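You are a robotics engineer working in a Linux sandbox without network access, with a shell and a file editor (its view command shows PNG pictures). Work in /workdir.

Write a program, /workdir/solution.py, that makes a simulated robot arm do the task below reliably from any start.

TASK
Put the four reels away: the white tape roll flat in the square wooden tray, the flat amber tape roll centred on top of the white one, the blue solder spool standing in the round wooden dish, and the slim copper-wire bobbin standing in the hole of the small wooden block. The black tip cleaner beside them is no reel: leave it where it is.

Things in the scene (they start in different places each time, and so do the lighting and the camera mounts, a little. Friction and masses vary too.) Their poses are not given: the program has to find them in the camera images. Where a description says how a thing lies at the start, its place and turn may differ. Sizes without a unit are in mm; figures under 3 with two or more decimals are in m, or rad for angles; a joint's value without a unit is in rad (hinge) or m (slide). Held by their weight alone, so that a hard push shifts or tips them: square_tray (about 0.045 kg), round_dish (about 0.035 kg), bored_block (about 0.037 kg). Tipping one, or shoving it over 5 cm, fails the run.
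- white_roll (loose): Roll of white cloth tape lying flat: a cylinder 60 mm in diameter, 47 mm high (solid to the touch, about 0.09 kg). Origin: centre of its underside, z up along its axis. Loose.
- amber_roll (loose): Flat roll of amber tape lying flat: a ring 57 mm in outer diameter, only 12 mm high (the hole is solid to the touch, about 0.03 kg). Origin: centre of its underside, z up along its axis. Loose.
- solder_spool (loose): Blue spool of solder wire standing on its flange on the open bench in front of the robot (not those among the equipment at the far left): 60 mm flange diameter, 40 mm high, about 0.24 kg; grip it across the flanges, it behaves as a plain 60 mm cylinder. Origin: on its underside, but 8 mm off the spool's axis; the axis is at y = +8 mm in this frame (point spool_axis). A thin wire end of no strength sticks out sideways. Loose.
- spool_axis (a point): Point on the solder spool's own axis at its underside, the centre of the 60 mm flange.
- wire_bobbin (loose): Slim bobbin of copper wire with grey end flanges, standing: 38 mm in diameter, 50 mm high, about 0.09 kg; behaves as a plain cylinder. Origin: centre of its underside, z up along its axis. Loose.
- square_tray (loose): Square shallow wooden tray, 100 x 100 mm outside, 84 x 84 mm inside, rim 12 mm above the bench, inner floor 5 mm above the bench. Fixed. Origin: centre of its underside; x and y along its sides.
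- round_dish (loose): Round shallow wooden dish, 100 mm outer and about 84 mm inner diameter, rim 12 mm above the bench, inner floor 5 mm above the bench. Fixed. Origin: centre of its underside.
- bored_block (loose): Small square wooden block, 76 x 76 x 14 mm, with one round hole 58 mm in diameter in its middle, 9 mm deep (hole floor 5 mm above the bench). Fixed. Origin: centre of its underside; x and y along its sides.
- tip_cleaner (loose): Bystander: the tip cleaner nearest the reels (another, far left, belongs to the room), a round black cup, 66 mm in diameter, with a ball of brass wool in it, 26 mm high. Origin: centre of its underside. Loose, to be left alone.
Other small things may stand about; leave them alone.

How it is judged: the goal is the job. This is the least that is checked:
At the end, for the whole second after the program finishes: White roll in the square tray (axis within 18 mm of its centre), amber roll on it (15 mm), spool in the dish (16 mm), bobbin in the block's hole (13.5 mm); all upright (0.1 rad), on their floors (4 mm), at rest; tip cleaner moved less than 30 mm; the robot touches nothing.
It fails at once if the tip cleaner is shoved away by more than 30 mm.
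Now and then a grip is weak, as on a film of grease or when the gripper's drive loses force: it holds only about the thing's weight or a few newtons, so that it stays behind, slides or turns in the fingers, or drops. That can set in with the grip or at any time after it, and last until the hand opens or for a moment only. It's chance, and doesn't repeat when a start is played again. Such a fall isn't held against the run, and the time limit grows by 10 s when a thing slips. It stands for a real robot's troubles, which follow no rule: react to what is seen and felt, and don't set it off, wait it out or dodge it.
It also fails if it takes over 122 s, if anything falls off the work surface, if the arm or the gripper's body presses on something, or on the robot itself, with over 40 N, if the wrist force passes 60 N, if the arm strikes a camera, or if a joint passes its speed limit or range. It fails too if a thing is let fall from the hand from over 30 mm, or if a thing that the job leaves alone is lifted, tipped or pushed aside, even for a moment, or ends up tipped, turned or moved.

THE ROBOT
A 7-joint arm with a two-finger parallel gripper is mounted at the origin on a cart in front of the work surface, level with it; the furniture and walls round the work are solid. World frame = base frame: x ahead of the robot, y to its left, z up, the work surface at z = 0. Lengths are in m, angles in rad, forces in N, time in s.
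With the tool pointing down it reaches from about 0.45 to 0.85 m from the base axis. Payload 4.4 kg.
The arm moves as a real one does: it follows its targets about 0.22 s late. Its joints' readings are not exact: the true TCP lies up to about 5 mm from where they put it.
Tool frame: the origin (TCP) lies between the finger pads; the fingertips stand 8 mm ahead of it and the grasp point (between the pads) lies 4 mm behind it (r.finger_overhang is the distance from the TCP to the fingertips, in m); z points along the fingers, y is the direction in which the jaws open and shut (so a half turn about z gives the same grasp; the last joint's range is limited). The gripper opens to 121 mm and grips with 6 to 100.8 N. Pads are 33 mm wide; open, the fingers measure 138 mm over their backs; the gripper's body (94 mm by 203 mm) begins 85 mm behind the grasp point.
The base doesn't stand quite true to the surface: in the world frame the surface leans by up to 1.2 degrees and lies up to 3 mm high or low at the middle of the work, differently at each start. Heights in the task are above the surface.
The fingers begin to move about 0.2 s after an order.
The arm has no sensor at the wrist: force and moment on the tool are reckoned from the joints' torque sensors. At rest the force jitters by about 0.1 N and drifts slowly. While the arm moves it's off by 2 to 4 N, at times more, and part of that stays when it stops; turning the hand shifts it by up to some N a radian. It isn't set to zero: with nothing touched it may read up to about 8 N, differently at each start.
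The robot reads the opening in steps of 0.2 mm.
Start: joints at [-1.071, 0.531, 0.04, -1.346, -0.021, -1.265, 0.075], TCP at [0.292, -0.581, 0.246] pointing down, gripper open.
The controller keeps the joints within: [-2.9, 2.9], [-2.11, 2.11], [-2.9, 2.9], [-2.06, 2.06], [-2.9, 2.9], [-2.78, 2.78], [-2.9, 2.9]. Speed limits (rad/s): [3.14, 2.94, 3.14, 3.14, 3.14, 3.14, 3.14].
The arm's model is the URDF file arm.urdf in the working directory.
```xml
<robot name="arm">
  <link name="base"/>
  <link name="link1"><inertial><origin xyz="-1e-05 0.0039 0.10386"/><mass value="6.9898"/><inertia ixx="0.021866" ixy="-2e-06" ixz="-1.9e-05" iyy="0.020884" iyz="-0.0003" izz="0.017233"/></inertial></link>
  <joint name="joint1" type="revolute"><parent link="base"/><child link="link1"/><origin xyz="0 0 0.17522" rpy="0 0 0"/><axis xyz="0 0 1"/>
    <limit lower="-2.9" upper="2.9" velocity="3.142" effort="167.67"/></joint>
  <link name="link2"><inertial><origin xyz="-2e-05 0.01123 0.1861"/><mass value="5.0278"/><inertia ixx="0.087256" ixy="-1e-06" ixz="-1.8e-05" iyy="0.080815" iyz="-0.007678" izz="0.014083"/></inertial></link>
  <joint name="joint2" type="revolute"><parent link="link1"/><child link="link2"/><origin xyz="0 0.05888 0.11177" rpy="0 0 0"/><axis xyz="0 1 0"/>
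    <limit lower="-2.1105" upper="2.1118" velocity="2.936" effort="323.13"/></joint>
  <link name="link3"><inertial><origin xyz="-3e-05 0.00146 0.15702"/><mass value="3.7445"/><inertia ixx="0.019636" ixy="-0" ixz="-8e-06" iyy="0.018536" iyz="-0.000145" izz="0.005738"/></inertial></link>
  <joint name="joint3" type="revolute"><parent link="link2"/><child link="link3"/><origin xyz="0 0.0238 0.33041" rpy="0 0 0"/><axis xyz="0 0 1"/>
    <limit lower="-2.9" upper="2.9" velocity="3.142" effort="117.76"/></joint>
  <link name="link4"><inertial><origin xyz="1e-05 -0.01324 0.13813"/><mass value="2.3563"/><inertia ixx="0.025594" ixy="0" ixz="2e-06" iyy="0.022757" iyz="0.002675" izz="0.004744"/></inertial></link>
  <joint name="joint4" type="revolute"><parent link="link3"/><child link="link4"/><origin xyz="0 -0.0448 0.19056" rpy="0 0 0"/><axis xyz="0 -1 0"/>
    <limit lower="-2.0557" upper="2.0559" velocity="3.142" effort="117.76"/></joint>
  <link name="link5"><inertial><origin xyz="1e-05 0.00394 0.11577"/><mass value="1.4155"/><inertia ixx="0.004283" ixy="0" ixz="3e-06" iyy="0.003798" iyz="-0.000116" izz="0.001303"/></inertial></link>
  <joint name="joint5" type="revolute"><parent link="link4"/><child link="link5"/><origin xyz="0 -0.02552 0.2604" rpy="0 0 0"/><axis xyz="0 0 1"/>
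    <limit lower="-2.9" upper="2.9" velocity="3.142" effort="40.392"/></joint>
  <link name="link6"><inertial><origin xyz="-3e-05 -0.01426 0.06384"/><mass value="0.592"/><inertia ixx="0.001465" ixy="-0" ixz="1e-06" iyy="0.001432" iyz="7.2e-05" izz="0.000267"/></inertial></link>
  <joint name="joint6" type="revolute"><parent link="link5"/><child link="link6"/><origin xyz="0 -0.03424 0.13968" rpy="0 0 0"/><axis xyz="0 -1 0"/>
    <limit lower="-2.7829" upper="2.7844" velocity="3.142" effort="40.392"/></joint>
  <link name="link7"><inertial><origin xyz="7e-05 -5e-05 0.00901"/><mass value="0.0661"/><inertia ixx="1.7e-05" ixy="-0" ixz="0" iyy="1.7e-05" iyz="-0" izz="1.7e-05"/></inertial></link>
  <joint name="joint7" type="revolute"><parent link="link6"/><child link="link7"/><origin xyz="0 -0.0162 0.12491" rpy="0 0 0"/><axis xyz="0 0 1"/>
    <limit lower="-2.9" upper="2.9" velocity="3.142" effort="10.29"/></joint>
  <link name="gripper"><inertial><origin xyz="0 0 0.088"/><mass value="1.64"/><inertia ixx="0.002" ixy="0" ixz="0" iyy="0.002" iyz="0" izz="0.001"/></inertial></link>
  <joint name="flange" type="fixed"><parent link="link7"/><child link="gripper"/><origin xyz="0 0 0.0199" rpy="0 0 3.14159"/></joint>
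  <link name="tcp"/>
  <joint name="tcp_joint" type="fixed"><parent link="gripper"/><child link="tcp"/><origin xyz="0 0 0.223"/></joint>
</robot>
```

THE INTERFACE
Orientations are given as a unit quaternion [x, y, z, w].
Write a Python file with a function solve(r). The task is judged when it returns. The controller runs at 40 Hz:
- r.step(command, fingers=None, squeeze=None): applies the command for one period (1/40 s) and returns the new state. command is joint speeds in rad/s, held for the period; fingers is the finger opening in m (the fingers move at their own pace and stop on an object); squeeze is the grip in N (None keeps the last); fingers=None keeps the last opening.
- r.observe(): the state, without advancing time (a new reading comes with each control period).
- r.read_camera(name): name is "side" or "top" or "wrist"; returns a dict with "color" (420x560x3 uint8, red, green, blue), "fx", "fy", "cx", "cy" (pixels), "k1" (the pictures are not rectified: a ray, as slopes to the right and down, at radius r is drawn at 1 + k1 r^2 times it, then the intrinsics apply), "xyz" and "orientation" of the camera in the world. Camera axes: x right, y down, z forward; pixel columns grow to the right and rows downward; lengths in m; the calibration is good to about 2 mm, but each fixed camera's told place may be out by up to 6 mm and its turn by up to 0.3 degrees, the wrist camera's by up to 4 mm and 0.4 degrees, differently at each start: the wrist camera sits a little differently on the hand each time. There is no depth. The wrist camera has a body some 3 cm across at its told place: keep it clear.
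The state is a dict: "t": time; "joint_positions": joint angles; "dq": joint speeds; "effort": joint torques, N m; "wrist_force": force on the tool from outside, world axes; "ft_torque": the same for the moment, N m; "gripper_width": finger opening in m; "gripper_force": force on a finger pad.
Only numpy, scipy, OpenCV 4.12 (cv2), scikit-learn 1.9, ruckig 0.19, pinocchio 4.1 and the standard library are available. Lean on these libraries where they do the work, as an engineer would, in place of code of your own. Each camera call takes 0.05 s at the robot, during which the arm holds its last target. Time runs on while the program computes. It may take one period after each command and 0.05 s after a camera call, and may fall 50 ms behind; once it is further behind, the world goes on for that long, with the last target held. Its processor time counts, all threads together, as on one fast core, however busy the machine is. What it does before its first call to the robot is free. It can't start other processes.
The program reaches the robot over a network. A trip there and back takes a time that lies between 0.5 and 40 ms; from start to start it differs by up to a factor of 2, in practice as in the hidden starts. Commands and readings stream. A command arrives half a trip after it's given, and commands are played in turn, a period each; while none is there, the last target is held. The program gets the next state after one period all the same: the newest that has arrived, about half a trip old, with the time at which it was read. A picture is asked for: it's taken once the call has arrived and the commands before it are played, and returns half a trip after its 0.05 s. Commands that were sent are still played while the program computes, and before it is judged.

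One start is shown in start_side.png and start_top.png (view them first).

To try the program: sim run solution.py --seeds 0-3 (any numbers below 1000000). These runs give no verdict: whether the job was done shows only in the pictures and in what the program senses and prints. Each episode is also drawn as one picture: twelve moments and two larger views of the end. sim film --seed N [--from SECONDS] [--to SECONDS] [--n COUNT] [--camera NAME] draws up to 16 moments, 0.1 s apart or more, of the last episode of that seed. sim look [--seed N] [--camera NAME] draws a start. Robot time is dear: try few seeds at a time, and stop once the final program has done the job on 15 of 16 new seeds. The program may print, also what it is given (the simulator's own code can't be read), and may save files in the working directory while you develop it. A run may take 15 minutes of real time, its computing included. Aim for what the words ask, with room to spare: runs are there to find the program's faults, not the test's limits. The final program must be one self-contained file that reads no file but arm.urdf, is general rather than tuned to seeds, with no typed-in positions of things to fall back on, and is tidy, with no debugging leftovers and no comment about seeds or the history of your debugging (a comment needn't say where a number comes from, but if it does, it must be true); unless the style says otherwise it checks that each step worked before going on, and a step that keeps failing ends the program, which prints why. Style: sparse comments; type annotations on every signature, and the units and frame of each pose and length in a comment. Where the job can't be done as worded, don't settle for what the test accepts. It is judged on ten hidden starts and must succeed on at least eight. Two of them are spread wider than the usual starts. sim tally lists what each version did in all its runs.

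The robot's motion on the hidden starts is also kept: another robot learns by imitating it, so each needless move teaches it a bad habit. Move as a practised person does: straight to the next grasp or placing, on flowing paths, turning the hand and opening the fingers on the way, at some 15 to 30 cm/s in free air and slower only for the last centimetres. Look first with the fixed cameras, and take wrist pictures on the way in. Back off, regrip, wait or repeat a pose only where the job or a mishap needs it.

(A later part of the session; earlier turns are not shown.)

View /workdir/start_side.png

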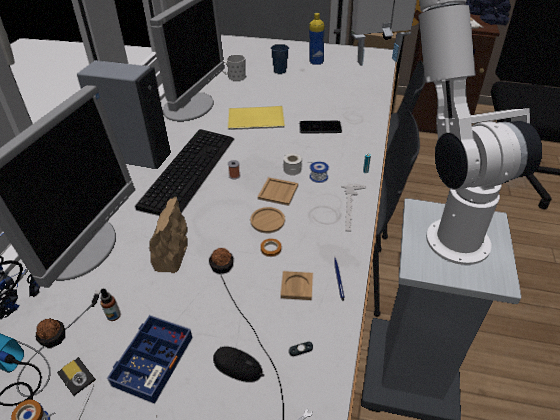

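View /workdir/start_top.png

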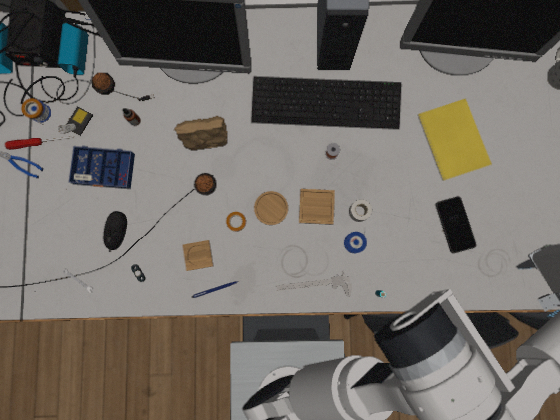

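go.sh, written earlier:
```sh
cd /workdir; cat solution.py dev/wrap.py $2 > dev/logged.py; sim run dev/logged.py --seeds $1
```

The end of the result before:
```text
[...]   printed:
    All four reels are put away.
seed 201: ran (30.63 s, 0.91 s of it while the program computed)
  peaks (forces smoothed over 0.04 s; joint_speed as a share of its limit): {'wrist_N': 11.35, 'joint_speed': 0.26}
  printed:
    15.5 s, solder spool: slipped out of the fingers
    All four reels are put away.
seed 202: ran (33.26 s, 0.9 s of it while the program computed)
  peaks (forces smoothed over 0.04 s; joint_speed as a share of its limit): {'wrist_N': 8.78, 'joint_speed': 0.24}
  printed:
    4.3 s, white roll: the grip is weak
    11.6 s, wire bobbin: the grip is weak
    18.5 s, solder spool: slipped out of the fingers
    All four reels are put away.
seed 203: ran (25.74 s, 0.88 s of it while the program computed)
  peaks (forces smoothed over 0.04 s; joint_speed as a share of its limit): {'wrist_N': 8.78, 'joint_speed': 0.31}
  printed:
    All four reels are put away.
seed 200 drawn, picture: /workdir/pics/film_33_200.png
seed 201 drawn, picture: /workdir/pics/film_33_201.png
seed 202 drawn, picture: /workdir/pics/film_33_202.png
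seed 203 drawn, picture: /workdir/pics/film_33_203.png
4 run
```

```bash
cd /workdir; timeout 330 sim run solution.py --seeds 204-215 | grep -v "drawn"
```

View /workdir/pics/film_33_202.png

```text
seed 204: ran (26.19 s, 0.49 s of it while the program computed)
  peaks (forces smoothed over 0.04 s; joint_speed as a share of its limit): {'wrist_N': 10.18, 'joint_speed': 0.27}
  printed:
    All four reels are put away.
seed 205: ran (27.84 s, 1.03 s of it while the program computed)
  peaks (forces smoothed over 0.04 s; joint_speed as a share of its limit): {'wrist_N': 12.78, 'joint_speed': 0.26}
  printed:
    All four reels are put away.
seed 206: ran (27.82 s, 0.92 s of it while the program computed)
  peaks (forces smoothed over 0.04 s; joint_speed as a share of its limit): {'wrist_N': 21.35, 'joint_speed': 0.34}
  printed:
    All four reels are put away.
seed 207: ran (27.12 s, 0.61 s of it while the program computed)
  peaks (forces smoothed over 0.04 s; joint_speed as a share of its limit): {'wrist_N': 18.04, 'joint_speed': 0.22}
  printed:
    All four reels are put away.
seed 208: ran (25.13 s, 0.6 s of it while the program computed)
  peaks (forces smoothed over 0.04 s; joint_speed as a share of its limit): {'wrist_N': 13.49, 'joint_speed': 0.27}
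  printed:
    All four reels are put away.
seed 209: ran (27.29 s, 0.82 s of it while the program computed)
  peaks (forces smoothed over 0.04 s; joint_speed as a share of its limit): {'wrist_N': 12.27, 'joint_speed': 0.25}
  printed:
    All four reels are put away.
seed 210: ran (28.75 s, 0.91 s of it while the program computed)
  peaks (forces smoothed over 0.04 s; joint_speed as a share of its limit): {'wrist_N': 12.32, 'joint_speed': 0.18}
  printed:
    All four reels are put away.
seed 211: ran (27.19 s, 0.86 s of it while the program computed)
  peaks (forces smoothed over 0.04 s; joint_speed as a share of its limit): {'wrist_N': 15.0, 'joint_speed': 0.19}
  printed:
    21.1 s, amber roll: the grip is weak
    All four reels are put away.
seed 212: ran (26.57 s, 0.85 s of it while the program computed)
  peaks (forces smoothed over 0.04 s; joint_speed as a share of its limit): {'wrist_N': 8.42, 'joint_speed': 0.26}
  printed:
    10.0 s, wire bobbin: the grip is weak
    All four reels are put away.
seed 213: ran (29.17 s, 0.86 s of it while the program computed)
  peaks (forces smoothed over 0.04 s; joint_speed as a share of its limit): {'wrist_N': 10.9, 'joint_speed': 0.21}
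  printed:
    15.9 s, wire bobbin: the grip is weak
    All four reels are put away.
seed 214: ran (28.06 s, 0.82 s of it while the program computed)
  peaks (forces smoothed over 0.04 s; joint_speed as a share of its limit): {'wrist_N': 11.32, 'joint_speed': 0.27}
  printed:
    All four reels are put away.
seed 215: ran (26.34 s, 0.83 s of it while the program computed)
  peaks (forces smoothed over 0.04 s; joint_speed as a share of its limit): {'wrist_N': 11.07, 'joint_speed': 0.25}
  printed:
    All four reels are put away.
12 run
```

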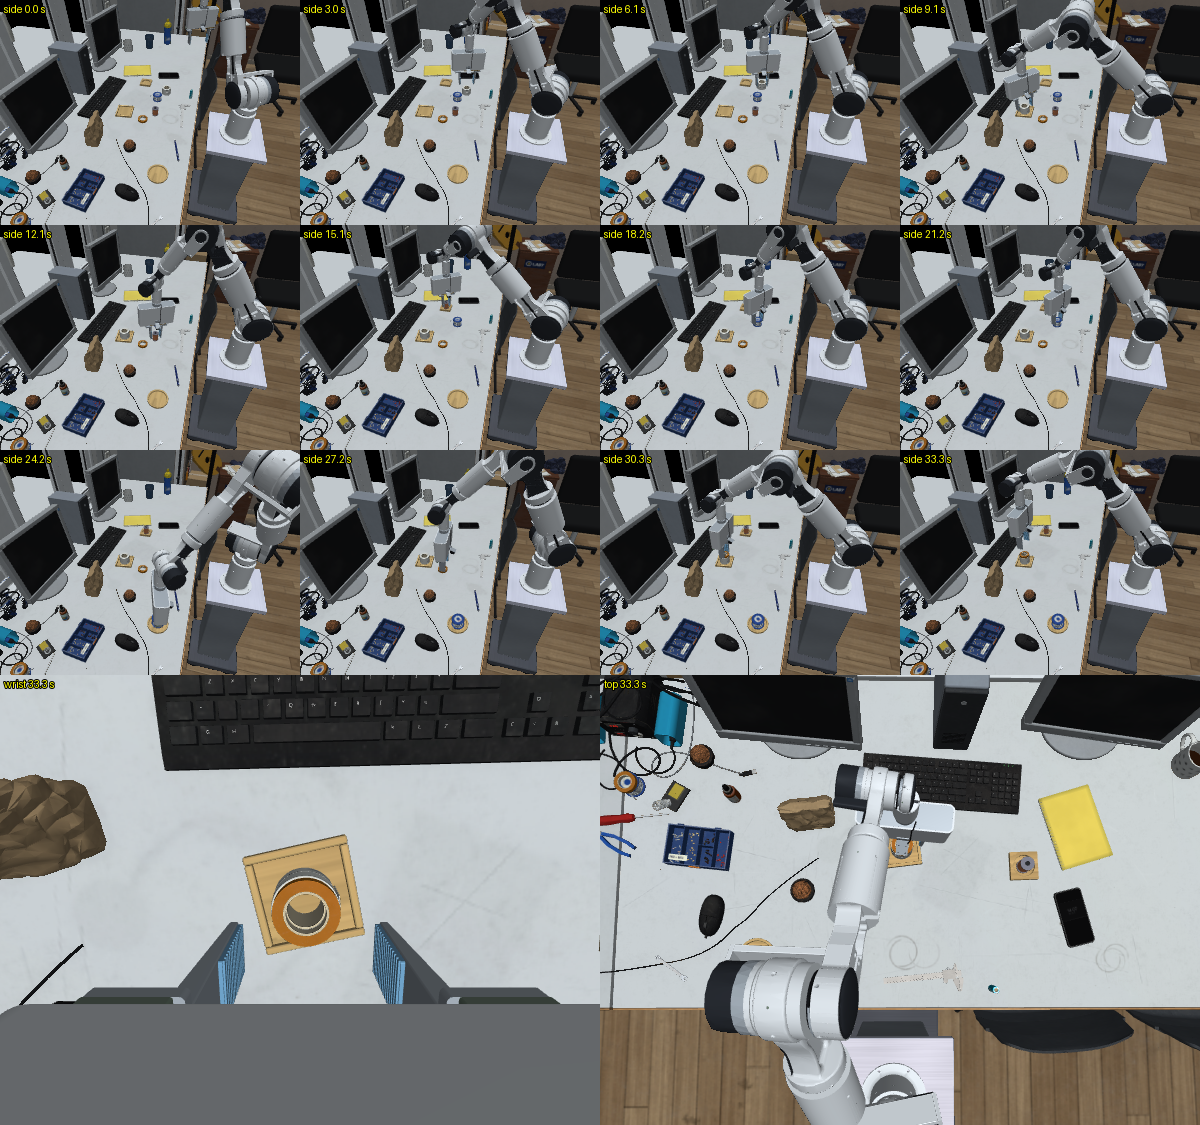

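```bash
cd /workdir; python3 - <<'E'
import cv2,glob,numpy as np,ast,re
for k in (0,1):
    o=[]
    for s in range(200+8*k,208+8*k):
        im=cv2.imread(sorted(glob.glob(f'pics/film_*_{s}.png'))[-1])
        t=np.hstack([cv2.resize(im[490:675,960:1160],(400,370),interpolation=cv2.INTER_CUBIC),im[720:1090,680:1120],im[700:1070,220:400]])
        cv2.putText(t,str(s),(5,25),0,.9,(0,0,255),2);o.append(t)
    cv2.imwrite(f'end{k}.png',np.vstack([np.hstack(o[i:i+2]) for i in range(0,8,2)]))
s=open('solution.py').read();t=ast.parse(s)
for n in ast.walk(t):
    if isinstance(n,ast.FunctionDef):
        if n.returns is None or any(a.annotation is None and a.arg!='self' for a in n.args.args):print('untyped',n.name)
        if len(re.findall(r'\b'+n.name+r'\b',s))<2:print('unused',n.name)
for c in set(re.findall(r'\b[A-Z][A-Z_]{2,}\b',s)):
    if len(re.findall(r'\b'+c+r'\b',s))<2:print('once',c)
E
grep -n "print(\|open(\|seed\|pickle" solution.py; timeout 100 sh dev/go.sh 106 dev/drop.py; grep -h hub data/run_20282.txt; sim tally | tail -4; md5sum solution.py
```

View /workdir/end0.png

View /workdir/end1.png

```text
once MORPH_ELLIPSE
once MORPH_OPEN
once INTER_LINEAR
once INTER_NEAREST
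once WARP_INVERSE_MAP
once LOCAL_WORLD_ALIGNED
1078:                print(f"{self.arm.state['t']:.1f} s, {mishap}")
1088:        print("All four reels are put away.")
1090:        print(f"Stopped: {reason}.")
seed 106: ran (46.21 s, 1.15 s of it while the program computed)
  peaks (forces smoothed over 0.04 s; joint_speed as a share of its limit): {'wrist_N': 15.55, 'joint_speed': 0.45}
  printed:
    16.6 s, wire bobbin: slipped out of the fingers
    31.1 s, wire bobbin: had toppled and was set on end
    All four reels are put away.
    key 20282
seed 106 drawn, picture: /workdir/pics/film_46_106.png
1 run
19.80 p20 hub True [430.6 158.7  -2.1] 5.083564459401121 [49.  37.3 46.7]
version 8, dev/logged.py: 2 runs, on seeds 106-107; peak wrist force 16 N, highest fall 49 mm, largest shift of a thing to be left alone 0 mm
version 9, dev/logged.py: 2 runs, on seeds 106-107; peak wrist force 16 N, highest fall 41 mm, largest shift of a thing to be left alone 0 mm
version 10, solution.py as it stands: 16 runs, on seeds 200-215; peak wrist force 21 N, highest fall 0 mm, largest shift of a thing to be left alone 0 mm
version 11, dev/logged.py: 1 runs, on seeds 106; peak wrist force 16 N, highest fall 28 mm, largest shift of a thing to be left alone 0 mm
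d200427333dd92340e1b994e96efd69c  solution.py
```

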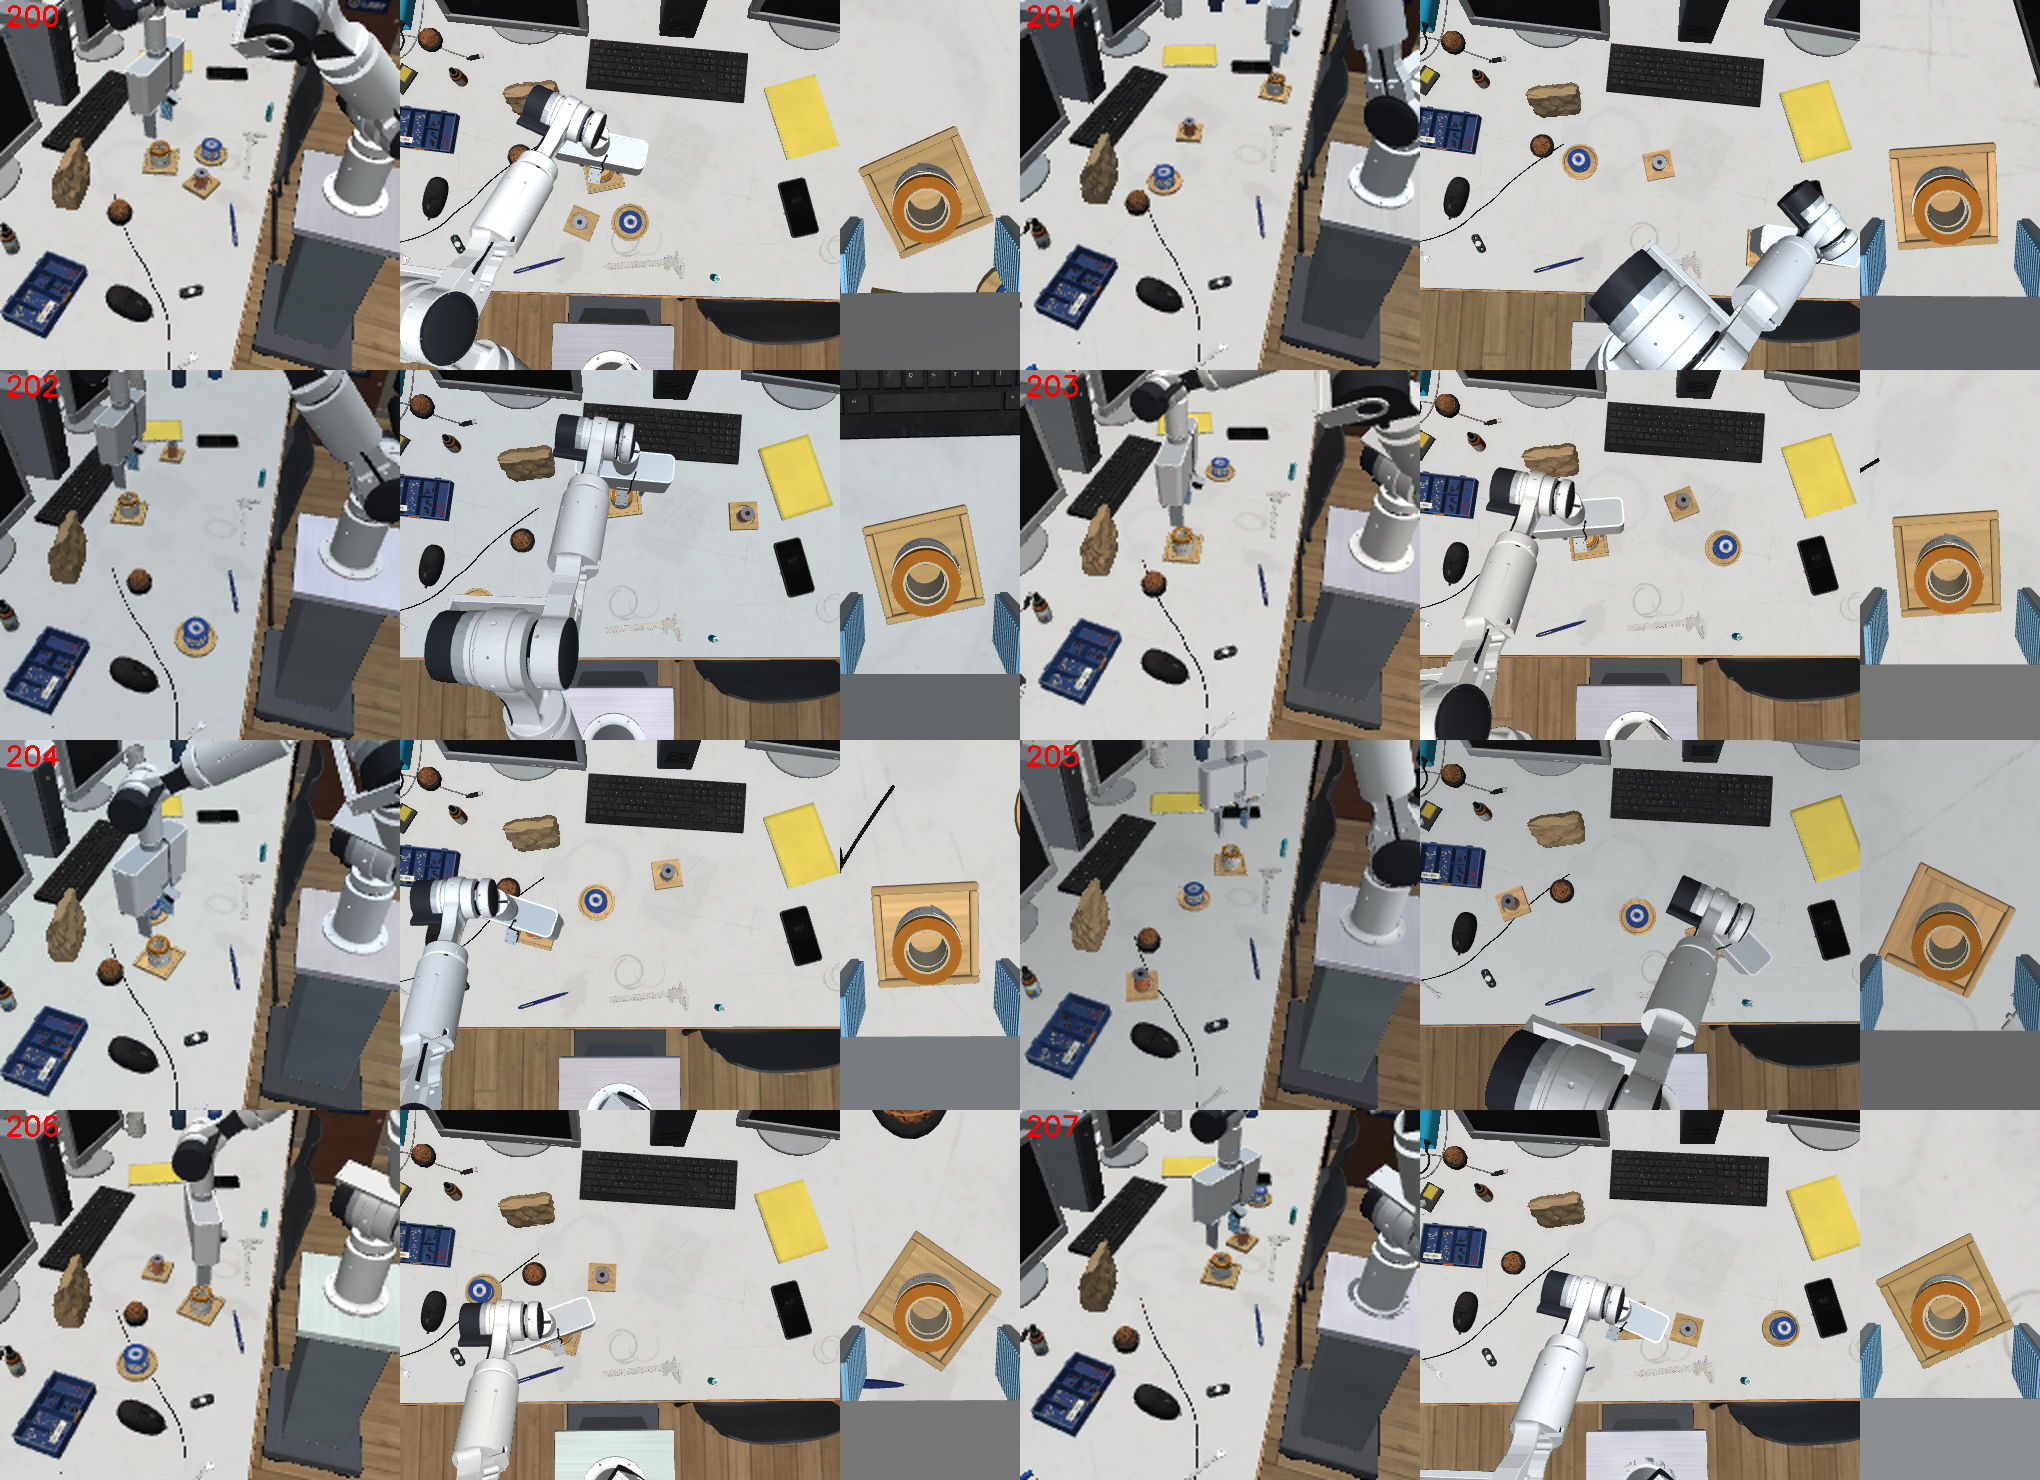

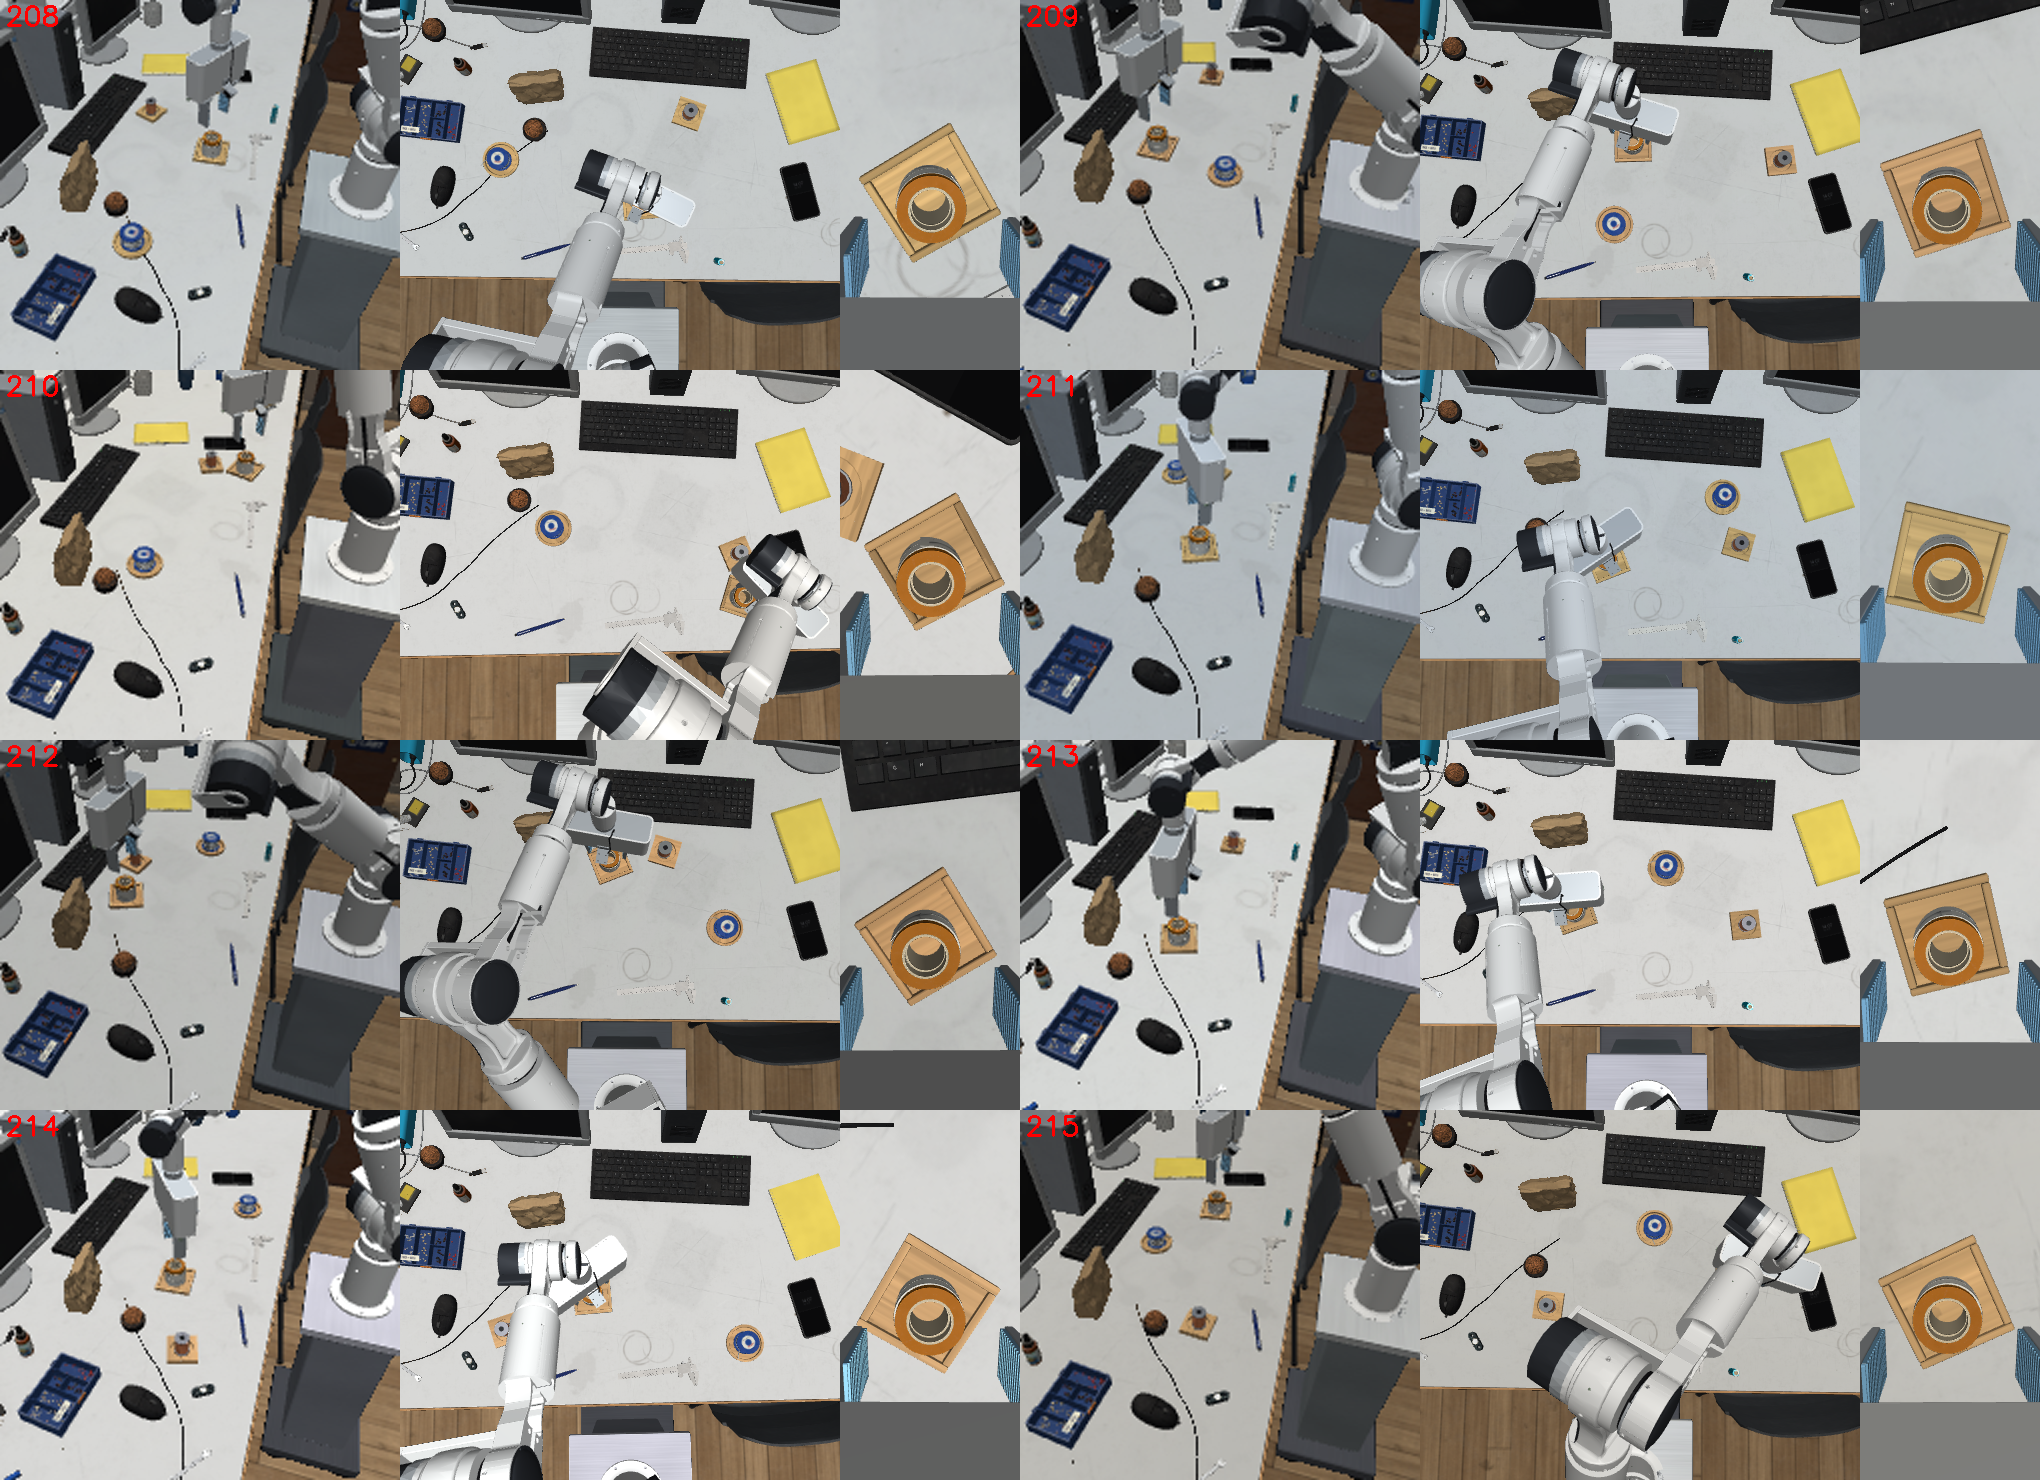

